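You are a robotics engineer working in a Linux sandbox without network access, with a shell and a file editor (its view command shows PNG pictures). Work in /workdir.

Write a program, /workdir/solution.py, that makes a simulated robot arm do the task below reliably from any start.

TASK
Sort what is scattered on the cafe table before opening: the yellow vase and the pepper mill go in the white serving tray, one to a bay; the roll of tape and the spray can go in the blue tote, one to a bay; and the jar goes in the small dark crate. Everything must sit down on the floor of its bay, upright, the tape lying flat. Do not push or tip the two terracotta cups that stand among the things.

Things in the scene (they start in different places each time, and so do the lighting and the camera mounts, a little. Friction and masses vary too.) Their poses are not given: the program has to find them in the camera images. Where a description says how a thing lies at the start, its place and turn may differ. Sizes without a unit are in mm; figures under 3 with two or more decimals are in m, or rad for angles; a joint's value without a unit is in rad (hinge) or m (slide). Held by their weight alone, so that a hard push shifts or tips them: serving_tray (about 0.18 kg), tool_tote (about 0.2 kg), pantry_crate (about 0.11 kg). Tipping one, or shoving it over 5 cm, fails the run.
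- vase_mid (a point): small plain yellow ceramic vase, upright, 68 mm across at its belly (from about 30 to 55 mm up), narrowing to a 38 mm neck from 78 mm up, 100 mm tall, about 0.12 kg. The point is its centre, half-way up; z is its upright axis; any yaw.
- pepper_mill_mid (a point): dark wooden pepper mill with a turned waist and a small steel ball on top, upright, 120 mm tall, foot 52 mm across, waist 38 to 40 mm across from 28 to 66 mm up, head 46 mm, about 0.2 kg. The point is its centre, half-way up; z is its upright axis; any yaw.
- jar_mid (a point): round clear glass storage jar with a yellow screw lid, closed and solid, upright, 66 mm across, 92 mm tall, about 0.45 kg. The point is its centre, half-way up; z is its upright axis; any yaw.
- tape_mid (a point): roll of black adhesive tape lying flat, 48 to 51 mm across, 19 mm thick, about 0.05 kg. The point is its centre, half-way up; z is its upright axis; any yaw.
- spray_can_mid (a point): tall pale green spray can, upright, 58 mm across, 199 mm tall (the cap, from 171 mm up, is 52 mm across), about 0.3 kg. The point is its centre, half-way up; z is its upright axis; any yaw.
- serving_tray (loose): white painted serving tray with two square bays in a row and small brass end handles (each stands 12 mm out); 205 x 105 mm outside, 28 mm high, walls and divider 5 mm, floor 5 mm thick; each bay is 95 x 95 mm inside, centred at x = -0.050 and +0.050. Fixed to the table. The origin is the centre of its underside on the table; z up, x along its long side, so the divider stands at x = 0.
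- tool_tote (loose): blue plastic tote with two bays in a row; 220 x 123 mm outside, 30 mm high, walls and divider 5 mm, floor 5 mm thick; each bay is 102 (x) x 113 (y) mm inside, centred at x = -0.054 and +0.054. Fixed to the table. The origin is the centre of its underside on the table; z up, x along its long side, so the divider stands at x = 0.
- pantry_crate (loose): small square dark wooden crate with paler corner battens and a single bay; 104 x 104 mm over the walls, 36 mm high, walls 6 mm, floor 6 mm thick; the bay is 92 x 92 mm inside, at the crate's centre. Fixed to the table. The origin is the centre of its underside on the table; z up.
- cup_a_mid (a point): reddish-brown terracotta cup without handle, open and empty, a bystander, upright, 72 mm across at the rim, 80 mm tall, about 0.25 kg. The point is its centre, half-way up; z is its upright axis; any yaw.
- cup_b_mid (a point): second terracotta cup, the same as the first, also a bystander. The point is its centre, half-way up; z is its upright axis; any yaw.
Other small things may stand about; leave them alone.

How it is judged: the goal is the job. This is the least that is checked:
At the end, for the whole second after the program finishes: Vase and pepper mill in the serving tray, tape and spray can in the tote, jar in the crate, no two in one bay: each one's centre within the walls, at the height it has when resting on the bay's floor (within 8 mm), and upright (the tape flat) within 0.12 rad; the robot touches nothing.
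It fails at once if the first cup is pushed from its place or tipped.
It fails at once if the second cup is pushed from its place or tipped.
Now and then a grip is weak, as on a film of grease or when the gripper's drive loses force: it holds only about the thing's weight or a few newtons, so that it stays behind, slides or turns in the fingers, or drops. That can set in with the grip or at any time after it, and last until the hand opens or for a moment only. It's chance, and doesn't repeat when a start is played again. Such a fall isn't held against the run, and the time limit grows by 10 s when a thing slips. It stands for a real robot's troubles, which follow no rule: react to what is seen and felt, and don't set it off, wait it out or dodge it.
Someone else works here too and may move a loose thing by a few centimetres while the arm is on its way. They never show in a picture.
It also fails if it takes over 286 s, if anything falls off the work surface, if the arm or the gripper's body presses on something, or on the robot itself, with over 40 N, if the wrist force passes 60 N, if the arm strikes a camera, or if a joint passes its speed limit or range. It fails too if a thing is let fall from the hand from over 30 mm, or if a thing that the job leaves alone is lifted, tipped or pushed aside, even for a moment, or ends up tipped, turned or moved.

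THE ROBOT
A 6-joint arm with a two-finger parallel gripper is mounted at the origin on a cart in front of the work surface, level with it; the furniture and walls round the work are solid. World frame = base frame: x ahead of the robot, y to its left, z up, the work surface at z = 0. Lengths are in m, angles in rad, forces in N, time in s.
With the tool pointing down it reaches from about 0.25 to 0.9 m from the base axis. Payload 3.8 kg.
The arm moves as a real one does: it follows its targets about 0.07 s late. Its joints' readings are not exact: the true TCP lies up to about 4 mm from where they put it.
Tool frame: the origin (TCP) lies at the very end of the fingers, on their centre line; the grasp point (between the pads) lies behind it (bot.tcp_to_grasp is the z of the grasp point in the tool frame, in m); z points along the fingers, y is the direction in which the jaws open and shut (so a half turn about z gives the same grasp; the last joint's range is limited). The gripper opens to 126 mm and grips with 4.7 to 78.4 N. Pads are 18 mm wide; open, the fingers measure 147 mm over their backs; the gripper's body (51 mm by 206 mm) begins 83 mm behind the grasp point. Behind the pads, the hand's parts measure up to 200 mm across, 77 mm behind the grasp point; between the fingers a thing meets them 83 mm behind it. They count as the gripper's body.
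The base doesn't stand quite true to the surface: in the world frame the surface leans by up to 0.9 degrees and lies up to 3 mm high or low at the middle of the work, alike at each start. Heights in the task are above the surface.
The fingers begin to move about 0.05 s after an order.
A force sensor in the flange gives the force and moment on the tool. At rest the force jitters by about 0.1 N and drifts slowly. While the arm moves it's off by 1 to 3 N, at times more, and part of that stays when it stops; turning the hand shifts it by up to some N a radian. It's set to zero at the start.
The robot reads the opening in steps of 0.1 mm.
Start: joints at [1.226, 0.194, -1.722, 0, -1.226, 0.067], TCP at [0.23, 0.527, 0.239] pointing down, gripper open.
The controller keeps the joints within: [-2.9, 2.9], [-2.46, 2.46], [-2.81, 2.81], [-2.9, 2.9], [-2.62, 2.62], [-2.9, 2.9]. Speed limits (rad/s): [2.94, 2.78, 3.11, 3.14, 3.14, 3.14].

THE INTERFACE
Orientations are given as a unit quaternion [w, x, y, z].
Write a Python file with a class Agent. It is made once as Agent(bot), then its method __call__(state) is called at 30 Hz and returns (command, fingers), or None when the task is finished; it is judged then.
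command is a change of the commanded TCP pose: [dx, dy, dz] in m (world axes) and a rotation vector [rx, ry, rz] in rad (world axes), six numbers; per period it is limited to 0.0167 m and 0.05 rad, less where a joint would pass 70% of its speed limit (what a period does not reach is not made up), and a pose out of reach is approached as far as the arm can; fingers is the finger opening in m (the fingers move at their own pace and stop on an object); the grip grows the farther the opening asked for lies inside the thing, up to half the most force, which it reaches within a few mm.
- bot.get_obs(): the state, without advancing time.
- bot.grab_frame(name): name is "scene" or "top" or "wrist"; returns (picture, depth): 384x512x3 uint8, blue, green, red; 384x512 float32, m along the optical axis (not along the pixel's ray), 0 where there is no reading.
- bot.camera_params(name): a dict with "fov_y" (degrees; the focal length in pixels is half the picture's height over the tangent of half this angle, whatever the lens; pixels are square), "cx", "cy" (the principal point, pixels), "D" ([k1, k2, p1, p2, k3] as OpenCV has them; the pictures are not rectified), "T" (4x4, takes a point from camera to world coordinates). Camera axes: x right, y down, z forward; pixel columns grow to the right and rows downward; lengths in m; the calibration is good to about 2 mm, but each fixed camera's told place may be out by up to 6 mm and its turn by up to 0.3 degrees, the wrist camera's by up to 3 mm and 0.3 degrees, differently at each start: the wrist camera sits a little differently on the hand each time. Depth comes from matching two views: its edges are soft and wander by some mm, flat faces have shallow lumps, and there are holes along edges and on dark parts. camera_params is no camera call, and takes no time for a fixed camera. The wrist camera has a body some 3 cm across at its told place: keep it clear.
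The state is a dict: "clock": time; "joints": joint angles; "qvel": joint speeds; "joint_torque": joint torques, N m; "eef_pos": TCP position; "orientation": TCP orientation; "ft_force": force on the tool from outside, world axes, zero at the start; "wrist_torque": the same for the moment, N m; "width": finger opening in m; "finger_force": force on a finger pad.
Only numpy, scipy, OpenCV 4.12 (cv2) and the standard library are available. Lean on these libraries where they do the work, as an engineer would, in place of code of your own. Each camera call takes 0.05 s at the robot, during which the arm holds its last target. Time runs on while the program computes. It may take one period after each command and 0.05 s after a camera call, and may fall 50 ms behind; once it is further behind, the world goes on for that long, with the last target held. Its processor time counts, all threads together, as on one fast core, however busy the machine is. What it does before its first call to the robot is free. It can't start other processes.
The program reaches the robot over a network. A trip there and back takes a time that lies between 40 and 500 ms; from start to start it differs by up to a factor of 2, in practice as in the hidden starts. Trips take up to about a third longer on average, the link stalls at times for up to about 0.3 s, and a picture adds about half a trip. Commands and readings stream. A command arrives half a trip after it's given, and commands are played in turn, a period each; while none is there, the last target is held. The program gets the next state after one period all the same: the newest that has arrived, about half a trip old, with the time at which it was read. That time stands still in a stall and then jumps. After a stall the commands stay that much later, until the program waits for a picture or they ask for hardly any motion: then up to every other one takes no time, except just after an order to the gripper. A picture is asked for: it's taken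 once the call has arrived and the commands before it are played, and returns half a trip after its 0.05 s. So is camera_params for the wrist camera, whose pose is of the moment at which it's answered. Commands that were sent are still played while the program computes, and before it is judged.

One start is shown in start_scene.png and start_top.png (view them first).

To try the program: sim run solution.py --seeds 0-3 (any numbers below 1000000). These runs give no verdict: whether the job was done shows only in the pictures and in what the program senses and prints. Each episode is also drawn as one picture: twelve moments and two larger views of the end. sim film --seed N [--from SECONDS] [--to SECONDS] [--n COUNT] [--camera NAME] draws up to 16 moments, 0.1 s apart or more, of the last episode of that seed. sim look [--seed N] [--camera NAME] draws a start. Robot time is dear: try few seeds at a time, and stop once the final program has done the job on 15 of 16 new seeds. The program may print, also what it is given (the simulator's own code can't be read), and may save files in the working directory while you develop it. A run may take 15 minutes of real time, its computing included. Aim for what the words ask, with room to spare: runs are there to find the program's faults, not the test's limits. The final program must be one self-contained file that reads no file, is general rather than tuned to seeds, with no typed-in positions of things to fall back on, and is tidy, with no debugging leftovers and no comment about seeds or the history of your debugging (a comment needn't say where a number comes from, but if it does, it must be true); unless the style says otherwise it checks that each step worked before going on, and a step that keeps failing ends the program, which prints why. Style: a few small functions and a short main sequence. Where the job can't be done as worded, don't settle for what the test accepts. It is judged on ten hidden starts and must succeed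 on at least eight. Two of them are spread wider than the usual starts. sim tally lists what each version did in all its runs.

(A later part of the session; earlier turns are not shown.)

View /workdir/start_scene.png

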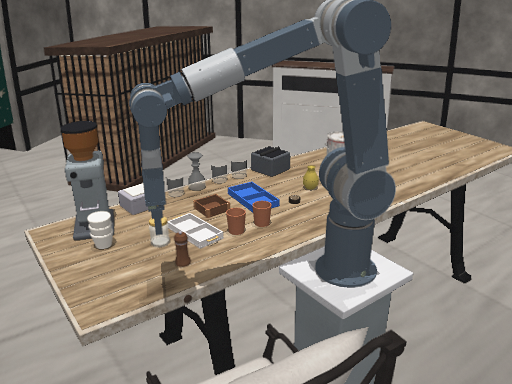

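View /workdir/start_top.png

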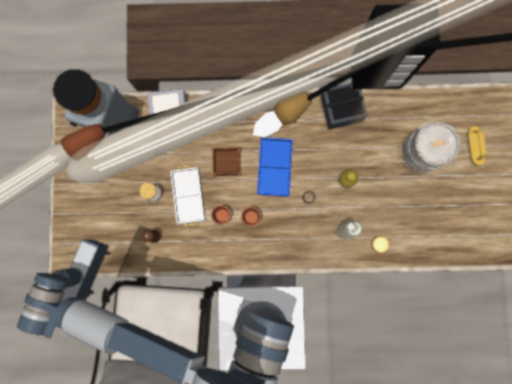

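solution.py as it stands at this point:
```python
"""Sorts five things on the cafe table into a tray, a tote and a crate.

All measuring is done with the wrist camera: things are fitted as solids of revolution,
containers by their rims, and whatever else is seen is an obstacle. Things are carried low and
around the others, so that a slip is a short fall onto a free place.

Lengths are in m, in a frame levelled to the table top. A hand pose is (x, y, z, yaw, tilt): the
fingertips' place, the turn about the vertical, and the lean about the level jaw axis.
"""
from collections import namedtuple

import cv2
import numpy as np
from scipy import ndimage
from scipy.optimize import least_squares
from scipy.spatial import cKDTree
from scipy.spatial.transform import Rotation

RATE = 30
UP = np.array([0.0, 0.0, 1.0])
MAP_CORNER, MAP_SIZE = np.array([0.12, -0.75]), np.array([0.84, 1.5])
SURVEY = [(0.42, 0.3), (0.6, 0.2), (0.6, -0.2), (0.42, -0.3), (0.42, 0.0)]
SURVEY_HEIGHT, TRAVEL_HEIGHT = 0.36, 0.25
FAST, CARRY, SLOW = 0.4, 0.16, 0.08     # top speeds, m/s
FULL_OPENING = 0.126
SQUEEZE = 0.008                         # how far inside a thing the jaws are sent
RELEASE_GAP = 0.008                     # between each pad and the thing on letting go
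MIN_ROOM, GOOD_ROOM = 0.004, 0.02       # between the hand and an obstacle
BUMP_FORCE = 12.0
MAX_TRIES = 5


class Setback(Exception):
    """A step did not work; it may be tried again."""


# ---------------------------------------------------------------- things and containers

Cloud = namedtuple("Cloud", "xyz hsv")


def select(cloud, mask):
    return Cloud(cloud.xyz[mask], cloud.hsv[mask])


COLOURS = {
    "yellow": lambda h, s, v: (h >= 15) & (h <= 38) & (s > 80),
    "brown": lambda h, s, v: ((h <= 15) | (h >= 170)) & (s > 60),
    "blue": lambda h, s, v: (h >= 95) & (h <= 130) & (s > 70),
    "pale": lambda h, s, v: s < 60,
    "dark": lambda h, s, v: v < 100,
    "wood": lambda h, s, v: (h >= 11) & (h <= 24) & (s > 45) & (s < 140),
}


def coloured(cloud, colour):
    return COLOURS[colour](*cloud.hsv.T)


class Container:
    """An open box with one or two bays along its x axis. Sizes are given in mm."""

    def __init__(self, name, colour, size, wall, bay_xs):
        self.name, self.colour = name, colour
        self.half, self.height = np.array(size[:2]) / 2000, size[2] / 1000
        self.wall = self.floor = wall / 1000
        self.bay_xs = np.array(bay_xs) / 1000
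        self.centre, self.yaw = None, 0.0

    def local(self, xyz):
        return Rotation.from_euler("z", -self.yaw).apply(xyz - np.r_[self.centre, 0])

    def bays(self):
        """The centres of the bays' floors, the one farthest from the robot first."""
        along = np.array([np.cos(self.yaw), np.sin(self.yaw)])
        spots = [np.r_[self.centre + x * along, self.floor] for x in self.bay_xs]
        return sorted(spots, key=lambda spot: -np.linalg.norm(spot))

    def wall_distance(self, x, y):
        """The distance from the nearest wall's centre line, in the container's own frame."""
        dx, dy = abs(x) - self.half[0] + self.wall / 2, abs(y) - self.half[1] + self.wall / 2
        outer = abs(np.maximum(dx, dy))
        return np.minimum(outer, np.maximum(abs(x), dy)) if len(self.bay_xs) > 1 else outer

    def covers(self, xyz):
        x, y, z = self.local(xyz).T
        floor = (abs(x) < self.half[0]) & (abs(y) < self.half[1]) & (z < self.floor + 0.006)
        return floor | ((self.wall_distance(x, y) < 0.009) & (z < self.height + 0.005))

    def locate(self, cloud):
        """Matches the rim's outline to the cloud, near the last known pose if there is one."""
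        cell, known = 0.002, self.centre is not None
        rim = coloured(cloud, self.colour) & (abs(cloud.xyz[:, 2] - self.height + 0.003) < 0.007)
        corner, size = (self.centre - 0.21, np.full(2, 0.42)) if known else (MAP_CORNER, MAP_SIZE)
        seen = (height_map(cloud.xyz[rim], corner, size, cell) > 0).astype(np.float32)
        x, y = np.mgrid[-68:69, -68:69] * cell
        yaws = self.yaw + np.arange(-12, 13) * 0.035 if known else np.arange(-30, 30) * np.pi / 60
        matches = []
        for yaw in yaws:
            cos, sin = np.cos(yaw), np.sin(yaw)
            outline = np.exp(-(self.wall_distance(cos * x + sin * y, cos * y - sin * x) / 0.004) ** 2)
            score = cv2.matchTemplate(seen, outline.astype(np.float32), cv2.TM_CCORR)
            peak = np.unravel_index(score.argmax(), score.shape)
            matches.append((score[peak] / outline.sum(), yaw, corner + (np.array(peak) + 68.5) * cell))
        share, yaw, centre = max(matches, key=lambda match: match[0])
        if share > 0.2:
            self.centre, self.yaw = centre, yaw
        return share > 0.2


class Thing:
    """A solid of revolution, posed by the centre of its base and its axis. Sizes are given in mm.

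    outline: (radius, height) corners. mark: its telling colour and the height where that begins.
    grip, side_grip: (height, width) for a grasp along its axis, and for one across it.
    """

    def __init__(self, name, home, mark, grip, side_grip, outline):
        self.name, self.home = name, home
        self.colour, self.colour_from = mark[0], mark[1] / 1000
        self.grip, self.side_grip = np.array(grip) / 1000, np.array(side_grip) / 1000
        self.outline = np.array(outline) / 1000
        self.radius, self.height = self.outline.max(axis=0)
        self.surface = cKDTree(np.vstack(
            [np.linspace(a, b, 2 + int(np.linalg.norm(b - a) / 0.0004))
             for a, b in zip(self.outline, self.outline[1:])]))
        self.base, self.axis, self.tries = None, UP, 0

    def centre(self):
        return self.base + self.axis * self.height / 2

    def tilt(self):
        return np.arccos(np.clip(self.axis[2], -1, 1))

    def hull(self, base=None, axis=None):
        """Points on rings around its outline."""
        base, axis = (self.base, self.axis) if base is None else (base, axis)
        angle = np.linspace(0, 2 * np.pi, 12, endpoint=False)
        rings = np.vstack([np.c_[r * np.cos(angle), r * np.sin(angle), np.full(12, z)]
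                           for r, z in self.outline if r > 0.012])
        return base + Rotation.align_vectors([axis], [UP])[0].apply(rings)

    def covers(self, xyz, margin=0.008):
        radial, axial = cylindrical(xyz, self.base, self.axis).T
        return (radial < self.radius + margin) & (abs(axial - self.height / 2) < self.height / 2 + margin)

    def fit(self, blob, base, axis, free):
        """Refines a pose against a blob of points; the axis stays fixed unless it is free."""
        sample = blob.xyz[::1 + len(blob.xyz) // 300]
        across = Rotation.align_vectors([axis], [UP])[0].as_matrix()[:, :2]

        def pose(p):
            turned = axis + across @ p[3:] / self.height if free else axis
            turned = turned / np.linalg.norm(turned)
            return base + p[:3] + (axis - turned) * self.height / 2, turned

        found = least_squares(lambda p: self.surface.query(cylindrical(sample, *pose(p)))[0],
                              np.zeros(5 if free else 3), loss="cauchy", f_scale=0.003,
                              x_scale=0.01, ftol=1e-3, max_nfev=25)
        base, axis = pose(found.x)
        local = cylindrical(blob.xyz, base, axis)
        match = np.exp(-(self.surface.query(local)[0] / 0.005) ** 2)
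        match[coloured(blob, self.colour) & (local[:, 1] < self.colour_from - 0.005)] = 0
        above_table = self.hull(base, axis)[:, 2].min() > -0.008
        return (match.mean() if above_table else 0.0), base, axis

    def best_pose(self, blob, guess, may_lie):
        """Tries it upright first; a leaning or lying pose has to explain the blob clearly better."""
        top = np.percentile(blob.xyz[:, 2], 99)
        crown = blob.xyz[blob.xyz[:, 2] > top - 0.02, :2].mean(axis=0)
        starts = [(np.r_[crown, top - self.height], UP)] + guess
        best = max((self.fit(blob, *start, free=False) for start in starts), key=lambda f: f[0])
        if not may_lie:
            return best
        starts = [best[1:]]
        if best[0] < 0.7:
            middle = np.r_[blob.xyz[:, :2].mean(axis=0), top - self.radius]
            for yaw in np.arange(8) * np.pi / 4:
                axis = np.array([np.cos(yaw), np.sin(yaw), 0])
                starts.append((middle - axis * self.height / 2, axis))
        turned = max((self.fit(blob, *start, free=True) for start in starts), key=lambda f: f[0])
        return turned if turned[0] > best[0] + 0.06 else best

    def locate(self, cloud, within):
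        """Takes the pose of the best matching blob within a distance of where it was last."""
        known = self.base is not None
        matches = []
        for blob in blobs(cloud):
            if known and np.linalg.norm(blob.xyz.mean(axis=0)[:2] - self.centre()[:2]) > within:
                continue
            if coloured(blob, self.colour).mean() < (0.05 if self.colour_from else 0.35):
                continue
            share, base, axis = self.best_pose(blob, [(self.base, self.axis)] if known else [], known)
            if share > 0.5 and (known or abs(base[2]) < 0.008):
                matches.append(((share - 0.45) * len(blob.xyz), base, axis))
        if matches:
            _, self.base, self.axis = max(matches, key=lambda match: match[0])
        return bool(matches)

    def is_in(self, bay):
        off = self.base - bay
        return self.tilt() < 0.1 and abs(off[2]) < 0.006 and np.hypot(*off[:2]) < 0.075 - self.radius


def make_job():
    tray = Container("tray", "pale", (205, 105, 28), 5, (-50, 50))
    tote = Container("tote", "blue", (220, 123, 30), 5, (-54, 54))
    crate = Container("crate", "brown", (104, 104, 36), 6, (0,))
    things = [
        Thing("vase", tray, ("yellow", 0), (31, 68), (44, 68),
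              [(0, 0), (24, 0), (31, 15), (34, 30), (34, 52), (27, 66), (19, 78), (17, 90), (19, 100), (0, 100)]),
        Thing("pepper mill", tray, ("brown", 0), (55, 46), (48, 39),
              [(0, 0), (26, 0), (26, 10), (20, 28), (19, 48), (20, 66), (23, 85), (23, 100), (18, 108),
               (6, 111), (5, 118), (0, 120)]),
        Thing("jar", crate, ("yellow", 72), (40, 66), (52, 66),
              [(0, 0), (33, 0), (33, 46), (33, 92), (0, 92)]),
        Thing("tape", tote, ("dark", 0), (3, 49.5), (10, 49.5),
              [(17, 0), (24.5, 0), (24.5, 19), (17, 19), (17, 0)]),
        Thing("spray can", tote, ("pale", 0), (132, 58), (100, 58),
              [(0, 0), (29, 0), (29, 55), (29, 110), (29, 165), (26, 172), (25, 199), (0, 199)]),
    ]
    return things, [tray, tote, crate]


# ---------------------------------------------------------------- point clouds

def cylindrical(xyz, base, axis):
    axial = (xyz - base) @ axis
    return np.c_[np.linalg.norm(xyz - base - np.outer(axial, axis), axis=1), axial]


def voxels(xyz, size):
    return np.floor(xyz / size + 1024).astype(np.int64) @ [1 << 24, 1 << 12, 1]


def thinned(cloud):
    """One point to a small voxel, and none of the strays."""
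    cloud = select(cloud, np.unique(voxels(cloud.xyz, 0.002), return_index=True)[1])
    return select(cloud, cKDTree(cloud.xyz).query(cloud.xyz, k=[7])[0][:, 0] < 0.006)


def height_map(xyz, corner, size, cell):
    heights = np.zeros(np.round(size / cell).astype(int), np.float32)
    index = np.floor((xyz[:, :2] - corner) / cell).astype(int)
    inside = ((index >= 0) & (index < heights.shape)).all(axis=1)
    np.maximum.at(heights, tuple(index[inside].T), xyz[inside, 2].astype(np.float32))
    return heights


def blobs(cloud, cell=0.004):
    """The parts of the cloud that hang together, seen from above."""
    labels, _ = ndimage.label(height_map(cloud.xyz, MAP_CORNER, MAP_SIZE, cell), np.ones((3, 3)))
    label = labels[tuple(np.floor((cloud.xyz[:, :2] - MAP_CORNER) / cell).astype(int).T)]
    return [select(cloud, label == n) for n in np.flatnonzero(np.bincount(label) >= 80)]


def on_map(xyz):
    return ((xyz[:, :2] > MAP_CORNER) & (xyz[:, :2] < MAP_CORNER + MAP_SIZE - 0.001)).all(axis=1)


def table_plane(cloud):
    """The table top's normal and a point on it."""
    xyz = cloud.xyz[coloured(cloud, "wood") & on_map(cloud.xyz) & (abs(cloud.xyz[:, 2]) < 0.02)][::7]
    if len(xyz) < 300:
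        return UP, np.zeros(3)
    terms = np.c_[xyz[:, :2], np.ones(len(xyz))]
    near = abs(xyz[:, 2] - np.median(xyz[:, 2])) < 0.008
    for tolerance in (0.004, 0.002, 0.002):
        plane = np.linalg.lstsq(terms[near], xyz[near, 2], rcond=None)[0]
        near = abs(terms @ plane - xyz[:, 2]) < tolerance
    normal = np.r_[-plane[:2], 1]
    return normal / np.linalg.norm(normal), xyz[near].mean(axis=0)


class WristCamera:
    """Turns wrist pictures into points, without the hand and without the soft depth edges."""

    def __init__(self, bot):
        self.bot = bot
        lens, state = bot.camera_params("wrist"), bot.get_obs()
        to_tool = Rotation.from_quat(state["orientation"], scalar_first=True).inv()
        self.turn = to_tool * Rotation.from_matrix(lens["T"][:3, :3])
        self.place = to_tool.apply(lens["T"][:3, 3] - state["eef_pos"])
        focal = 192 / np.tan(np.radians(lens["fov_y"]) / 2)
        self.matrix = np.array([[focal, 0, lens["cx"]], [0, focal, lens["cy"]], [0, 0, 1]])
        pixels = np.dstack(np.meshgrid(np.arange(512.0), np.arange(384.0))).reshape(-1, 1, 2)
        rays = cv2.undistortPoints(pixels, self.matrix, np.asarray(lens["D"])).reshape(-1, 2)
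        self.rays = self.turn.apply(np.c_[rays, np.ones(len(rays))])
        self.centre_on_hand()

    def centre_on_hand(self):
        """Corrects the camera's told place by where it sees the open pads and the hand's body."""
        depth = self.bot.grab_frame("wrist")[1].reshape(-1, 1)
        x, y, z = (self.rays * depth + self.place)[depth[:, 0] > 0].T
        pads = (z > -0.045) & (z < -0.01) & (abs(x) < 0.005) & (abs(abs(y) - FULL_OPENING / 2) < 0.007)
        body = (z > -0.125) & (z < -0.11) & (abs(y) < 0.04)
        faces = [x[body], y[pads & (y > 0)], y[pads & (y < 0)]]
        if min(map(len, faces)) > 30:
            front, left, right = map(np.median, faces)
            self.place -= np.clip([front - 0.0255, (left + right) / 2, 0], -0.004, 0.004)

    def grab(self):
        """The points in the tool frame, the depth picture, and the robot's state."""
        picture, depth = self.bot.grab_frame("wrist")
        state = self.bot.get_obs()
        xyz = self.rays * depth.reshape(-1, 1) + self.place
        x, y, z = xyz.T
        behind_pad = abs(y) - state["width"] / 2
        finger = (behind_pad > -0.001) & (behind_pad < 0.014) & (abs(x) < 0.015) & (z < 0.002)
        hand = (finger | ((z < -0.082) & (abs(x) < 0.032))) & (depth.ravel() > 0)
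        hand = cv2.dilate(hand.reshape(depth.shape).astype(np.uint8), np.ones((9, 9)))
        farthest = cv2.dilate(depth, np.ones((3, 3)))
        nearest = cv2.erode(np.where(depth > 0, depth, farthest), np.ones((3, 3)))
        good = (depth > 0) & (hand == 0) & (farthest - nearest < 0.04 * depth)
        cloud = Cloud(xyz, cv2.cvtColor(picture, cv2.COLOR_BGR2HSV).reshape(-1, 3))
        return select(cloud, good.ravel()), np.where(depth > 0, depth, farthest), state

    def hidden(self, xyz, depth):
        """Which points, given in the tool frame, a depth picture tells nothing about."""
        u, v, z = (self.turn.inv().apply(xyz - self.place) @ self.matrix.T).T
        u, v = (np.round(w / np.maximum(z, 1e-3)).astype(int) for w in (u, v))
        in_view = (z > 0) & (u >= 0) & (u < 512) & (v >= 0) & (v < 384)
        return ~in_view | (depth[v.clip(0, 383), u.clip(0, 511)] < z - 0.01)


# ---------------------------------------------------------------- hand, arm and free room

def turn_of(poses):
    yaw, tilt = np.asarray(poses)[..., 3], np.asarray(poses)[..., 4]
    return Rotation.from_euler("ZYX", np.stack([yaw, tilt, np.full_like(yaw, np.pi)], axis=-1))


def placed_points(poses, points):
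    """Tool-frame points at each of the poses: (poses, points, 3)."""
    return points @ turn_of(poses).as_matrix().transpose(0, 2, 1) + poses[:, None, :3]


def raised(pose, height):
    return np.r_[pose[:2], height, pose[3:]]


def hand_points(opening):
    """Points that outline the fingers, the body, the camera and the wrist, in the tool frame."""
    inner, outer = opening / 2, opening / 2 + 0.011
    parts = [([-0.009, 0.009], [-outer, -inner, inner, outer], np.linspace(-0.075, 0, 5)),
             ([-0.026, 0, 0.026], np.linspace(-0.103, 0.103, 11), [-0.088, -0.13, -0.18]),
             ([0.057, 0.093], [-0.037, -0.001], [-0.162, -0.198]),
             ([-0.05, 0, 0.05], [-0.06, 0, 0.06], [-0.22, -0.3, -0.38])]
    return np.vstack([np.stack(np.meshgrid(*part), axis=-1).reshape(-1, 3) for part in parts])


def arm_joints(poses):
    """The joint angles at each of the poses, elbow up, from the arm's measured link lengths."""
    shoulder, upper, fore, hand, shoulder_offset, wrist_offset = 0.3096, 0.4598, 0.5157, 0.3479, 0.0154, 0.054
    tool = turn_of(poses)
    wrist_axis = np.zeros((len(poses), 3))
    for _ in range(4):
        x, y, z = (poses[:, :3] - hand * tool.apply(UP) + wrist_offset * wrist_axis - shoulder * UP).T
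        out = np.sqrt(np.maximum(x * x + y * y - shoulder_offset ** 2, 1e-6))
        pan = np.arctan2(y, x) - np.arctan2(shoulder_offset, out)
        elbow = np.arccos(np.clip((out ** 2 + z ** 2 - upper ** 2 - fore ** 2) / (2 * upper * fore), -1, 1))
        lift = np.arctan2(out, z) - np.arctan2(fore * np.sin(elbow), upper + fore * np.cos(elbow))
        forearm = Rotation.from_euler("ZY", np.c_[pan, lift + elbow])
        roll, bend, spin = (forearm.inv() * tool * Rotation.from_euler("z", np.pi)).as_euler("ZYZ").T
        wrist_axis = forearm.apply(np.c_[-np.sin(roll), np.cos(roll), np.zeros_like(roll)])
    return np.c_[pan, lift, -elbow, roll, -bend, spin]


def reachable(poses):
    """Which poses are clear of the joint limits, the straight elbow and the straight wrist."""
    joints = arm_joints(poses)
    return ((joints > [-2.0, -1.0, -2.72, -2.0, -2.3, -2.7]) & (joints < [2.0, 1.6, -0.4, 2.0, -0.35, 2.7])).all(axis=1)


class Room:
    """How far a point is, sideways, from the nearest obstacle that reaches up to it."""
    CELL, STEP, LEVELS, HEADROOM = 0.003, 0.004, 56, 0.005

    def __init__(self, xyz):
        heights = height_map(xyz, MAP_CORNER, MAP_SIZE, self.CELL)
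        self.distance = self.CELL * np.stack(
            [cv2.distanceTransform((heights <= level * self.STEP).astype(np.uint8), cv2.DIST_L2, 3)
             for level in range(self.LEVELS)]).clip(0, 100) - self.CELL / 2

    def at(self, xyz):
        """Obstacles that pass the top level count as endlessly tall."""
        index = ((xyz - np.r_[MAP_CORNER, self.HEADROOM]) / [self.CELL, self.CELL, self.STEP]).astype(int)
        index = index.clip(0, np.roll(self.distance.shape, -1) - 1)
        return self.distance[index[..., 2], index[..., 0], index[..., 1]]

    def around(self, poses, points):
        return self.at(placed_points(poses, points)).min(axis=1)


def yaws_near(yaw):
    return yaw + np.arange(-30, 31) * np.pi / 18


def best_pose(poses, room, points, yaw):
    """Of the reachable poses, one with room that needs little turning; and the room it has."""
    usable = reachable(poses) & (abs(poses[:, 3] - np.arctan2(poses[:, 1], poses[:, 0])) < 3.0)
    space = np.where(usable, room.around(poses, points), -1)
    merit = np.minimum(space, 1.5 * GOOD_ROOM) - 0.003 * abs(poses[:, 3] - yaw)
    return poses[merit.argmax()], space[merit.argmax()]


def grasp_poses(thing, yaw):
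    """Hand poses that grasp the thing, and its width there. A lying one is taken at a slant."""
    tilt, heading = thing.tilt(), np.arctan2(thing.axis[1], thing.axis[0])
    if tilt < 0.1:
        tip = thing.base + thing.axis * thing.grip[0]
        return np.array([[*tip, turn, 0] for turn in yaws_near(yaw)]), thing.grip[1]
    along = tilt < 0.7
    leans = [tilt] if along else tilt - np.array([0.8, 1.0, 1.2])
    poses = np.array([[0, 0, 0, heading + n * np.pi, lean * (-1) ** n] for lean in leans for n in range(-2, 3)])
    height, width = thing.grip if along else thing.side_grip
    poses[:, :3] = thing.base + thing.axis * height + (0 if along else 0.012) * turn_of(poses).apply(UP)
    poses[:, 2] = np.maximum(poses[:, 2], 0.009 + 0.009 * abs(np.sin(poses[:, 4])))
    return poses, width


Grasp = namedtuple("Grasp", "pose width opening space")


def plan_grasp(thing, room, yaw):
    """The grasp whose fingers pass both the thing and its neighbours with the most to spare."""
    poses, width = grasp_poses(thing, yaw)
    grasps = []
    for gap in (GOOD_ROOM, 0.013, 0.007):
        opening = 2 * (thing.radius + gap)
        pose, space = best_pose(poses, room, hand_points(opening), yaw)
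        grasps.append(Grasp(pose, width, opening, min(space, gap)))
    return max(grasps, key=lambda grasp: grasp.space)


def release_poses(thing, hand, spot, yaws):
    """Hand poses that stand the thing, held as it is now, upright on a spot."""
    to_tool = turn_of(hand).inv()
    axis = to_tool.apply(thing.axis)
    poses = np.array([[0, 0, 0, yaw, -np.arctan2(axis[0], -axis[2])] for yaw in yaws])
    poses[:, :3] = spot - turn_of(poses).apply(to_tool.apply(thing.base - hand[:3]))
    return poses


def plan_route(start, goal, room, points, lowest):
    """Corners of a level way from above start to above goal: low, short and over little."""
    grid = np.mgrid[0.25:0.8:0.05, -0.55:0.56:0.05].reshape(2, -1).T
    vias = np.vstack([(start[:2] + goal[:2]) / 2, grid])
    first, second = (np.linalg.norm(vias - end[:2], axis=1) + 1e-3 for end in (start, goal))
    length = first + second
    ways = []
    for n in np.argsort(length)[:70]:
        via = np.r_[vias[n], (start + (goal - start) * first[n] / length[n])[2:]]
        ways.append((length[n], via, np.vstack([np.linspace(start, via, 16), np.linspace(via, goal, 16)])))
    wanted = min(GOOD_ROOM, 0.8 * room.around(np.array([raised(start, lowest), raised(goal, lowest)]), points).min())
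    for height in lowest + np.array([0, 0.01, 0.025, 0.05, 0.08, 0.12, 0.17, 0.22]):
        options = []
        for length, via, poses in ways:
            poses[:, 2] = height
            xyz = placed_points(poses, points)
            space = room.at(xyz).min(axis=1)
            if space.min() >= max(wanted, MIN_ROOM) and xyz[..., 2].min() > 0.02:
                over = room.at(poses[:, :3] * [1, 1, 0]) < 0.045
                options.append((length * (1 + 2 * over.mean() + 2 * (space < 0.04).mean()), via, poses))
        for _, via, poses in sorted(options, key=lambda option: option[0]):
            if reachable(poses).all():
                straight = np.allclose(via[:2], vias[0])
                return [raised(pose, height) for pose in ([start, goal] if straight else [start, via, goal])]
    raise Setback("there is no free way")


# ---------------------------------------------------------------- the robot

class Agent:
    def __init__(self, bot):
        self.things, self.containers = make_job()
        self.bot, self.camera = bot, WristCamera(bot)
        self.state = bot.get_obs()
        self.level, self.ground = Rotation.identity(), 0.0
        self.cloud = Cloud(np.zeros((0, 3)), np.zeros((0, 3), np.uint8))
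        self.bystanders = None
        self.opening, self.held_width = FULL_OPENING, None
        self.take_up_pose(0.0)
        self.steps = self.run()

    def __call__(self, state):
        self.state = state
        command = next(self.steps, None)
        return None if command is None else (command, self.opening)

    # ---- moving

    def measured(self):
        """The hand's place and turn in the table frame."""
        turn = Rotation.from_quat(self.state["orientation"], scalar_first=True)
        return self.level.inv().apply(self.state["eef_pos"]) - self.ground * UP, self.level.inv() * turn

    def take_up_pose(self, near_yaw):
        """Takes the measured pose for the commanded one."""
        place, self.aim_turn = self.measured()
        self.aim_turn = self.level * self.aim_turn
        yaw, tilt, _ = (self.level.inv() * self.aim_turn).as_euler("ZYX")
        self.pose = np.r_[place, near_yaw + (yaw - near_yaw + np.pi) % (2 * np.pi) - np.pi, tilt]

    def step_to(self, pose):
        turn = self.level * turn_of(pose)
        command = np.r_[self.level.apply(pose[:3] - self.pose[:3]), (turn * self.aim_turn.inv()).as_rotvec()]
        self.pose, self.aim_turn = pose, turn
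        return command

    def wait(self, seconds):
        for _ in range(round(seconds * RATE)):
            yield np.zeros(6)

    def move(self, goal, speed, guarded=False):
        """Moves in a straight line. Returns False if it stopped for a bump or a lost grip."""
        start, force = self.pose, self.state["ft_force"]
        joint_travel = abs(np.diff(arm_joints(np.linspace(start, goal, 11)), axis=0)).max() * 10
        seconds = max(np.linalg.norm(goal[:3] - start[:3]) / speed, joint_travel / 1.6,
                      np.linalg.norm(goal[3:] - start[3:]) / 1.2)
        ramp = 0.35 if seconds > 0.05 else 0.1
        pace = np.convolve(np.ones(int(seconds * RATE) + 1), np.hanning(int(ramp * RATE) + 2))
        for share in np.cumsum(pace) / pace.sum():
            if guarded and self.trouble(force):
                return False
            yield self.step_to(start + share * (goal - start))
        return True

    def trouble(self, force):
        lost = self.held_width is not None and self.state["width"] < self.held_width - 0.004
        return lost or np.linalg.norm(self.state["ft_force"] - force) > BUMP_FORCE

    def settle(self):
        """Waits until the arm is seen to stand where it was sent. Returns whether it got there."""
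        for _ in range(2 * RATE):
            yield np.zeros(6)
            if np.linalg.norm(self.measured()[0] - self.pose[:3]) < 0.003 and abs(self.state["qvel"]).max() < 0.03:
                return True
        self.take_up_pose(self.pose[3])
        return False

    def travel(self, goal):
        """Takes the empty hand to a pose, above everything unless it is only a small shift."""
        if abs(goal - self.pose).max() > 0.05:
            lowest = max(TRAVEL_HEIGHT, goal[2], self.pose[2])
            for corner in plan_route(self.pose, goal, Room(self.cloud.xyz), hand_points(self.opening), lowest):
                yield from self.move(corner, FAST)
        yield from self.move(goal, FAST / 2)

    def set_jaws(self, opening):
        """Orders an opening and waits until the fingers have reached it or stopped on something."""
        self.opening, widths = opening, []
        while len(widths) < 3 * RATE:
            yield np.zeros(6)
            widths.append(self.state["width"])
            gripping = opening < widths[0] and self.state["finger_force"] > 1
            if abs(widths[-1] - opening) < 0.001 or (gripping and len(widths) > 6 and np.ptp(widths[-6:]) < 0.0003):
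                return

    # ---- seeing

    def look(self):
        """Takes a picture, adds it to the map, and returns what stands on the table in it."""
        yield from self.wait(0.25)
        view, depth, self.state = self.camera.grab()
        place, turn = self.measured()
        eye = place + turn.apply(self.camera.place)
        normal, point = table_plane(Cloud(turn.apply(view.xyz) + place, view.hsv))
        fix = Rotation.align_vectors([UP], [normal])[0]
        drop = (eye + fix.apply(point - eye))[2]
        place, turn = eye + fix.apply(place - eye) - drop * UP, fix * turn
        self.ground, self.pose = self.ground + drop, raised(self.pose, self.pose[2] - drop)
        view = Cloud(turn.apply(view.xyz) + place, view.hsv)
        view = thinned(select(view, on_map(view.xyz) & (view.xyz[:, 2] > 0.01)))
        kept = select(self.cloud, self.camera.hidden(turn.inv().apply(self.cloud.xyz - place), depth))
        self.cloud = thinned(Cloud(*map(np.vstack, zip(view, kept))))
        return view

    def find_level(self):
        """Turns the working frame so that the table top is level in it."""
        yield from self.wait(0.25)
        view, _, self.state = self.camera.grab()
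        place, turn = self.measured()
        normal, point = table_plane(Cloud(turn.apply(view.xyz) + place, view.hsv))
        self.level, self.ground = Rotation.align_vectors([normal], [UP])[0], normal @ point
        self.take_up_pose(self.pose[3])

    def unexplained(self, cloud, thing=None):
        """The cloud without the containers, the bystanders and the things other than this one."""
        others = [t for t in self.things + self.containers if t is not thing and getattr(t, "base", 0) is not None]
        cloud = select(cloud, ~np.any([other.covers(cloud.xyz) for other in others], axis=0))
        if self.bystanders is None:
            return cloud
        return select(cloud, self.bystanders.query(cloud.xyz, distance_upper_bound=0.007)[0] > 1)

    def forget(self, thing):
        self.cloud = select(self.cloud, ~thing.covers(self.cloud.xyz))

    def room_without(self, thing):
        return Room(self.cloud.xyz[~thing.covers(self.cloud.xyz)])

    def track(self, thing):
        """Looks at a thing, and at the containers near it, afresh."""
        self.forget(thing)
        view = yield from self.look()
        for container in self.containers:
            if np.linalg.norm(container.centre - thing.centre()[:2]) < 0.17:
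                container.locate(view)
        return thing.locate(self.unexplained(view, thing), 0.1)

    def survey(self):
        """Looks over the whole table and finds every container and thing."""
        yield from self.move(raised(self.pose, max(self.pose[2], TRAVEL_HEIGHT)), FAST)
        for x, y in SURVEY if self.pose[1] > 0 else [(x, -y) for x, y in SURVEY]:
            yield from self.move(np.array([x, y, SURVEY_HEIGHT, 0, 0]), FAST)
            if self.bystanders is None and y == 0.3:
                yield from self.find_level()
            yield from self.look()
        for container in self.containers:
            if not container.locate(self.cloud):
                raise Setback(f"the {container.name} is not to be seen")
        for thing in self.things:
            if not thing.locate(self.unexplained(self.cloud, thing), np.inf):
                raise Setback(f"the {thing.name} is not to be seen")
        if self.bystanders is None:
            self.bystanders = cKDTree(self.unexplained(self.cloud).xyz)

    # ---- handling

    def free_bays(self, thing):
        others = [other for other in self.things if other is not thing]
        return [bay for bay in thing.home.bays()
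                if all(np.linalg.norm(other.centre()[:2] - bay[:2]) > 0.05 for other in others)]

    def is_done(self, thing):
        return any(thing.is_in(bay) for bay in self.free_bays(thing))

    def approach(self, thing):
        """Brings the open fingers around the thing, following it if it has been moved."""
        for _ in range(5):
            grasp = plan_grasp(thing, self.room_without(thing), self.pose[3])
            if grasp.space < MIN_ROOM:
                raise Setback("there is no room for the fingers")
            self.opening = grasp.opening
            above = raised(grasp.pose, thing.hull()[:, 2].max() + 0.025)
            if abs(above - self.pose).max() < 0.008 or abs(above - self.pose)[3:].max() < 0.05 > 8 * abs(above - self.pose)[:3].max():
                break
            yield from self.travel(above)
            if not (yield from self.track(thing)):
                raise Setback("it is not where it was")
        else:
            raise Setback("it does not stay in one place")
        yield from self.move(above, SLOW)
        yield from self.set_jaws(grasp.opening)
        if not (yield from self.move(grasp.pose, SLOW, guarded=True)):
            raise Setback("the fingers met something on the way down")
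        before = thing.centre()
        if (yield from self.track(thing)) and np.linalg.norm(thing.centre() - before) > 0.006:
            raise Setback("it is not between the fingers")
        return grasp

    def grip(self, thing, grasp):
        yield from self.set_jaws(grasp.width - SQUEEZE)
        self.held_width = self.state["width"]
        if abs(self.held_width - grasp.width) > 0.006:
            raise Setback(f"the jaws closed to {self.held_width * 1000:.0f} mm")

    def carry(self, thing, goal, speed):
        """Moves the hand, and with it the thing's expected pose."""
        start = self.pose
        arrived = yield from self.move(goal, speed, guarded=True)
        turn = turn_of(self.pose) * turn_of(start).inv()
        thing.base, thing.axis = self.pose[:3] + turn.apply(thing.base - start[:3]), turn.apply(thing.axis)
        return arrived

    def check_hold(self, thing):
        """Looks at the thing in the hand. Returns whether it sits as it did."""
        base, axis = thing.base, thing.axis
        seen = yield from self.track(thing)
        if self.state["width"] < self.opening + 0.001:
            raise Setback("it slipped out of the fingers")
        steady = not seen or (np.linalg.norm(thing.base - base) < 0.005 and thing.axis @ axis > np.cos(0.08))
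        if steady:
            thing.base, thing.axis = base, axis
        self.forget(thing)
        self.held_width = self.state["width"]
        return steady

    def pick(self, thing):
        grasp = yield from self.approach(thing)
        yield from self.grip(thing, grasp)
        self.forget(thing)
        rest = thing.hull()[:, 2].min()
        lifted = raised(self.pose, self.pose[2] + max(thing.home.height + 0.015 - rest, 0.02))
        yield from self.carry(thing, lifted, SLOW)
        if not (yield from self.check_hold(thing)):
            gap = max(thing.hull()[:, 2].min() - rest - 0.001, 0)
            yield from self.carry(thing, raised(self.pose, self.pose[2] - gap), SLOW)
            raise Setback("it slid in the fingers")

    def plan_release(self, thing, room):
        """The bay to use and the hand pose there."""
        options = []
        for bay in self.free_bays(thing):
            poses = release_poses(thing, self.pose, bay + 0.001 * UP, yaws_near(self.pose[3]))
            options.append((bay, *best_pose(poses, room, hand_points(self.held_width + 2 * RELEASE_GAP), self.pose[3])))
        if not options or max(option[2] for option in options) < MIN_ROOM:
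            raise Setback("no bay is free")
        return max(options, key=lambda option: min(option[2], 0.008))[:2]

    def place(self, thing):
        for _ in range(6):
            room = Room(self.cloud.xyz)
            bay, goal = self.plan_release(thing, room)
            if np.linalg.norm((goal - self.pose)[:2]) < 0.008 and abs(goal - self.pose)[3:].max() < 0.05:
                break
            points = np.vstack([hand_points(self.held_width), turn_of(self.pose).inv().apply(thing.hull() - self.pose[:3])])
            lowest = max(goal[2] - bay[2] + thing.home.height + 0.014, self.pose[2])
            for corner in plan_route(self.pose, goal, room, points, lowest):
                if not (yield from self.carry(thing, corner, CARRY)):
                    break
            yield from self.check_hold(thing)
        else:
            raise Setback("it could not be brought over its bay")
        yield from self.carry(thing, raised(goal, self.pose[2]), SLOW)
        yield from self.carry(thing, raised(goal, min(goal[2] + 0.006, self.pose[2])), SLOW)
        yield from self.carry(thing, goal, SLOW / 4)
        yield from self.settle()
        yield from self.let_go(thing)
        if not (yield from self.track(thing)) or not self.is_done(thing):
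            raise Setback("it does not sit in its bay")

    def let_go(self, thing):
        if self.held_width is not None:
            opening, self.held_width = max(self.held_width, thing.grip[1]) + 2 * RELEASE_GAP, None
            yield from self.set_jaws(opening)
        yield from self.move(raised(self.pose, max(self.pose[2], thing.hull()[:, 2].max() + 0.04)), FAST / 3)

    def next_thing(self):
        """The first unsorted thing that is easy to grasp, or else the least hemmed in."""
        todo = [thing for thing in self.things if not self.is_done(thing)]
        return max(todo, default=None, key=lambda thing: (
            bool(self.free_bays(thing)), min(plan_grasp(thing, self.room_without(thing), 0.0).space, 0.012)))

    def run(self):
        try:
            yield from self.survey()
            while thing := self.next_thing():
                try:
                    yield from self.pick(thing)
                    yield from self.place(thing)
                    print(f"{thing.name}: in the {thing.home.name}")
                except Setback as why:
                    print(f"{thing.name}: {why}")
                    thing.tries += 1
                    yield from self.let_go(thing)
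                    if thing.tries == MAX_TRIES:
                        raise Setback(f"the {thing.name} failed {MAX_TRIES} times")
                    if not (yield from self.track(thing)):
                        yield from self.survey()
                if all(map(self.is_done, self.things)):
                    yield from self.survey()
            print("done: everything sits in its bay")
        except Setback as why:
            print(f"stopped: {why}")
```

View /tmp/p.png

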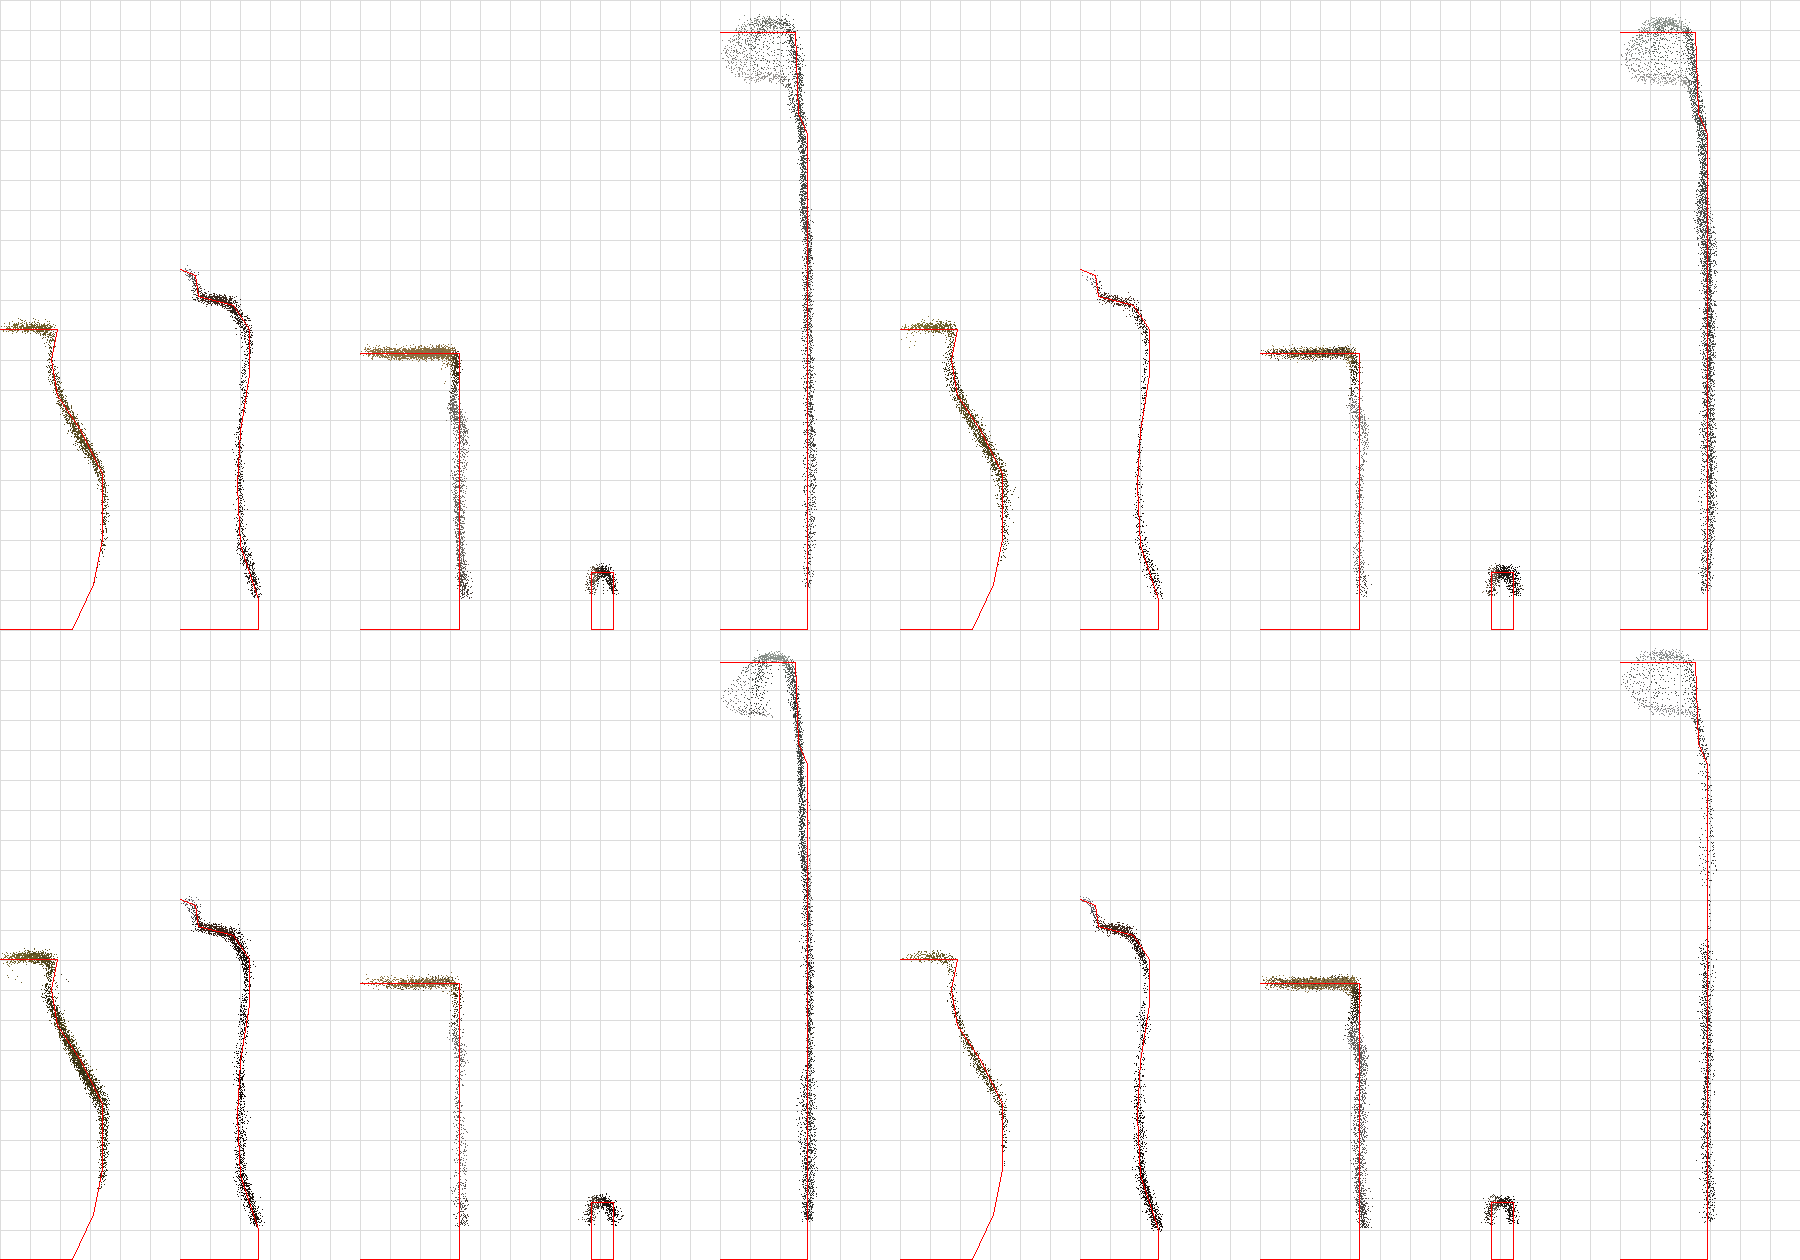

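```bash
cd /workdir; python3 - <<'E'
s=open('solution.py').read()
def rep(a,b):
    global s
    assert s.count(a)==1,a
    s=s.replace(a,b)
rep("[(0, 0), (29, 0), (29, 55), (29, 110), (29, 165), (26, 172), (25, 199), (0, 199)]),",
    "[(0, 0), (29, 0), (29, 45), (29, 90), (29, 135), (27, 165), (25, 180), (23, 199), (11, 199),\n               (0, 190), (0, 181), (22, 181)]),")
rep("""        starts = [(np.r_[crown, top - self.height], UP)] + guess
        best = max((self.fit(blob, *start, free=False) for start in starts), key=lambda f: f[0])
        if not may_lie:
            return best
        starts = [best[1:]]
""","""        best = self.fit(blob, np.r_[crown, top - self.height], UP, free=False)
        if self.base is None:
            return best
        as_before = self.fit(blob, self.base, self.axis, free=False)
        if as_before[0] > best[0] - (0.06 if self.tilt() < 0.1 else 0):
            best = as_before
        starts = [best[1:]]
""")
rep("def best_pose(self, blob, guess, may_lie):","def best_pose(self, blob):")
rep("self.best_pose(blob, [(self.base, self.axis)] if known else [], known)","self.best_pose(blob)")
rep("""def hand_points(""","""def close_to(a, b, distance, angle):
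    \"\"\"Whether one pose is nearly above the other.\"\"\"
    return np.linalg.norm((a - b)[:2]) < distance and abs(a - b)[3:].max() < angle


def hand_points(""")
rep("""            if guarded and self.trouble(force):
                return False
""","""            if guarded and self.held_width and self.state["width"] < self.held_width - 0.003:
                return False
            if guarded and np.linalg.norm(self.state["ft_force"] - force) > BUMP_FORCE:
                yield from self.move(np.r_[self.measured()[0], self.pose[3:]], FAST / 2)
                return False
""")
a=s.index("    def trouble(");b=s.index("    def settle(");s=s[:a]+s[b:]
rep("if abs(goal - self.pose).max() > 0.05:","if not close_to(goal, self.pose, 0.015, 0.4):")
a=s.index("        for _ in range(5):\n            grasp");b=s.index("        yield from self.set_jaws(grasp.opening)")
s=s[:a]+"""        for looks in range(5):
            grasp = plan_grasp(thing, self.room_without(thing), self.pose[3])
            if looks and grasp.space < MIN_ROOM:
                raise Setback("there is no room for the fingers")
            self.opening = grasp.opening
            arrived = looks and close_to(grasp.pose, self.pose, 0.015, 0.4)
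            yield from self.travel(raised(grasp.pose, thing.hull()[:, 2].max() + 0.03))
            if arrived:
                break
            if not (yield from self.track(thing)):
                raise Setback("it is not where it was")
        else:
            raise Setback("it does not stay in one place")
"""+s[b:]
rep("if np.linalg.norm((goal - self.pose)[:2]) < 0.008 and abs(goal - self.pose)[3:].max() < 0.05:","if close_to(goal, self.pose, 0.01, 0.4):")
open('solution.py','w').write(s)
E
cat > dev/hooks.py <<'E'

# ======== development hooks
import pickle,os,time
np.set_printoptions(precision=4,suppress=True,linewidth=200)
_A=Agent; _print=print; _me=[None]
def print(*a): _print(f"[{_me[0].state['clock']:.1f}]",*a)
VERB=False
_bp=Thing.best_pose
def _bp2(s,blob):
    r=_bp(s,blob); s.last=getattr(s,'last',[])+[(round(float(r[0]),2),len(blob.xyz))]; return r
Thing.best_pose=_bp2
class Agent(_A):
    def __init__(s,bot):
        _me[0]=s; s.log=[]; s.frames=[]; s.notes=[]
        class B:
            def camera_params(_,n): s.lens=bot.camera_params(n); return s.lens
            def get_obs(_): return bot.get_obs()
            def grab_frame(_,n):
                f=bot.grab_frame(n); s.frames.append((f,bot.get_obs())); return f
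        super().__init__(B())
    def note(s,*a):
        s.notes.append(f"[{s.state['clock']:.1f}] "+' '.join(map(str,a)))
    def __call__(s,st):
        s.log.append((st,s.opening,s.pose.copy()))
        try: r=super().__call__(st)
        except Exception:
            import traceback; _print(traceback.format_exc()); r=None
        if r is None or (st['clock']>280 and not getattr(s,'saved',0)):
            s.saved=1
            tag='%d'%(abs(s.lens['cx'])*1000%100000)
            s.note('final',[(t.name,t.base,round(t.tilt(),2),t.home.local(t.base)) for t in s.things if t.base is not None])
            pickle.dump(dict(log=s.log,frames=s.frames,lens=s.lens,notes=s.notes),open(f'/workdir/data/r_{tag}.pkl','wb'))
            open(f'/workdir/data/r_{tag}.txt','w').write('\n'.join(s.notes)+'\n')
            _print('tag',tag,'offsets',[np.round(1000*min((t.base-b for b in t.home.bays()),key=np.linalg.norm)).astype(int).tolist() for t in s.things if t.base is not None])
        return r
    def track(s,t):
        b=t.base.copy(); c=t.home.centre.copy(); t.last=[]
        r=yield from super().track(t)
        s.note('track',len(s.frames)-1,t.name,r,'base',t.base,'d',np.round((t.base-b)*1000,1),'tilt %.2f'%t.tilt(),t.last,'home d',np.round((t.home.centre-c)*1000),'pose',s.pose,'w %.4f F %.1f'%(s.state['width'],s.state['finger_force']),'gnd %.4f'%s.ground)
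        return r
    def approach(s,t):
        g=yield from super().approach(t); s.note('grasp',g); return g
    def grip(s,t,g):
        yield from super().grip(t,g); s.note('gripped',s.state['width'],s.state['finger_force'])
    def carry(s,t,g,v):
        r=yield from super().carry(t,g,v); s.note('carry',g,r,'base z %.3f'%t.base[2],s.state['ft_force']); return r
E
cat > dev/go.sh <<'E'
#!/bin/bash
# usage: go.sh seeds [extra hook]
cd /workdir; cat solution.py dev/hooks.py $2 > dev/logged.py; sim run dev/logged.py --seeds $1
E
chmod +x dev/go.sh; dev/go.sh 1; cat data/r_*.txt
```

```text
seed 1: ran (59.88 s, 5.49 s of it while the program computed)
  peaks (forces smoothed over 0.04 s; joint_speed as a share of its limit): {'wrist_N': 2.86, 'joint_speed': 0.31}
  printed:
    [22.0] vase: the jaws closed to 61 mm
    [30.6] vase: the jaws closed to 61 mm
    [39.3] vase: the jaws closed to 61 mm
    [47.9] vase: the jaws closed to 61 mm
    [56.3] vase: the jaws closed to 61 mm
    [58.2] stopped: the vase failed 5 times
    tag 57620 offsets [[-169, 264, -6], [-49, -305, -5], [-135, -100, -6], [42, 312, -6], [-83, 372, -5]]
seed 1 drawn, picture: /workdir/pics/film_6_1.png
1 run
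[18.0] track 7 vase True base [ 0.4587  0.2691 -0.0005] d [-3.6 -3.1  0.9] tilt 0.00 [(0.97, 1499)] home d [0. 0.] pose [0.4623 0.2722 0.1313 0.     0.    ] w 0.1080 F 0.0 gnd 0.0027
[21.0] track 8 vase True base [ 0.4601  0.2675 -0.0011] d [ 1.4 -1.7 -0.6] tilt 0.00 [(0.97, 1656)] home d [0. 0.] pose [0.4587 0.2691 0.0305 0.     0.    ] w 0.1080 F 0.0 gnd 0.0026
[21.0] grasp Grasp(pose=array([0.4587, 0.2691, 0.0305, 0.    , 0.    ]), width=np.float64(0.068), opening=np.float64(0.10800000000000001), space=0.02)
[24.8] track 9 vase True base [ 0.462   0.2734 -0.0004] d [2.  5.9 0.7] tilt 0.00 [(0.97, 1417)] home d [0. 0.] pose [0.4587 0.2691 0.1389 0.     0.    ] w 0.0840 F 0.0 gnd 0.0027
[26.7] track 10 vase True base [ 0.4626  0.2748 -0.0005] d [ 0.6  1.5 -0.1] tilt 0.00 [(0.97, 1502)] home d [0. 0.] pose [0.462  0.2734 0.1282 0.     0.    ] w 0.1080 F 0.0 gnd 0.0041
[29.6] track 11 vase True base [ 0.4632  0.272  -0.0012] d [ 0.6 -2.9 -0.7] tilt 0.00 [(0.97, 1665)] home d [0. 0.] pose [0.4626 0.2748 0.0321 0.     0.    ] w 0.1080 F 0.0 gnd 0.0026
[29.6] grasp Grasp(pose=array([0.4626, 0.2748, 0.0305, 0.    , 0.    ]), width=np.float64(0.068), opening=np.float64(0.10800000000000001), space=0.02)
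[33.4] track 12 vase True base [ 0.4625  0.2796 -0.0004] d [-0.7  7.6  0.8] tilt 0.00 [(0.97, 1444)] home d [0. 0.] pose [0.4626 0.2748 0.1387 0.     0.    ] w 0.0840 F 0.0 gnd 0.0027
[35.3] track 13 vase True base [ 0.4623  0.2801 -0.0003] d [-0.2  0.5  0.1] tilt 0.00 [(0.97, 1501)] home d [0. 0.] pose [0.4625 0.2796 0.1297 0.     0.    ] w 0.1080 F 0.0 gnd 0.0026
[38.2] track 14 vase True base [ 0.4637  0.278  -0.0011] d [ 1.4 -2.  -0.8] tilt 0.00 [(0.97, 1667)] home d [0. 0.] pose [0.4623 0.2801 0.0308 0.     0.    ] w 0.1080 F 0.0 gnd 0.0025
[38.2] grasp Grasp(pose=array([0.4623, 0.2801, 0.0307, 0.    , 0.    ]), width=np.float64(0.068), opening=np.float64(0.10800000000000001), space=0.02)
[42.0] track 15 vase True base [ 0.4627  0.2846 -0.0003] d [-1.   6.5  0.8] tilt 0.00 [(0.97, 1424)] home d [0. 0.] pose [0.4623 0.2801 0.1388 0.     0.    ] w 0.0840 F 0.0 gnd 0.0026
[44.0] track 16 vase True base [ 0.4625  0.2852 -0.0005] d [-0.2  0.6 -0.2] tilt 0.00 [(0.97, 1470)] home d [0. 0.] pose [0.4627 0.2846 0.1297 0.     0.    ] w 0.1080 F 0.0 gnd 0.0026
[46.9] track 17 vase True base [ 0.4641  0.283  -0.0011] d [ 1.6 -2.2 -0.6] tilt 0.00 [(0.97, 1681)] home d [0. 0.] pose [0.4625 0.2852 0.0306 0.     0.    ] w 0.1080 F 0.0 gnd 0.0025
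[46.9] grasp Grasp(pose=array([0.4625, 0.2852, 0.0305, 0.    , 0.    ]), width=np.float64(0.068), opening=np.float64(0.10800000000000001), space=0.02)
[50.7] track 18 vase True base [ 0.4632  0.2871 -0.0003] d [-0.9  4.   0.8] tilt 0.00 [(0.97, 1437)] home d [0. 0.] pose [0.4625 0.2852 0.1388 0.     0.    ] w 0.0840 F 0.0 gnd 0.0026
[52.3] track 19 vase True base [ 0.4635  0.2871 -0.0004] d [ 0.2  0.1 -0.1] tilt 0.00 [(0.97, 1482)] home d [0. 0.] pose [0.4632 0.2871 0.1297 0.     0.    ] w 0.1080 F 0.0 gnd 0.0026
[55.3] track 20 vase True base [ 0.4643  0.2858 -0.001 ] d [ 0.9 -1.3 -0.6] tilt 0.00 [(0.97, 1667)] home d [0. 0.] pose [0.4635 0.2871 0.0308 0.     0.    ] w 0.1080 F 0.0 gnd 0.0024
[55.3] grasp Grasp(pose=array([0.4635, 0.2871, 0.0306, 0.    , 0.    ]), width=np.float64(0.068), opening=np.float64(0.10800000000000001), space=0.02)
[58.2] final [('vase', array([ 0.4643,  0.2858, -0.001 ]), np.float64(0.0), array([-0.1904,  0.2803, -0.001 ])), ('pepper mill', array([ 0.5846, -0.2834, -0.0003]), np.float64(0.0), array([-0.1303, -0.2984, -0.0003])), ('jar', array([ 0.4898,  0.0847, -0.0002]), np.float64(0.0), array([ 0.1003, -0.1352, -0.0002])), ('tape', array([ 0.4954,  0.1801, -0.001 ]), np.float64(0.0), array([-0.0281,  0.3141, -0.001 ])), ('spray can', array([ 0.3704,  0.2397, -0.0003]), np.float64(0.0), array([-0.156 ,  0.3671, -0.0003]))]
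```

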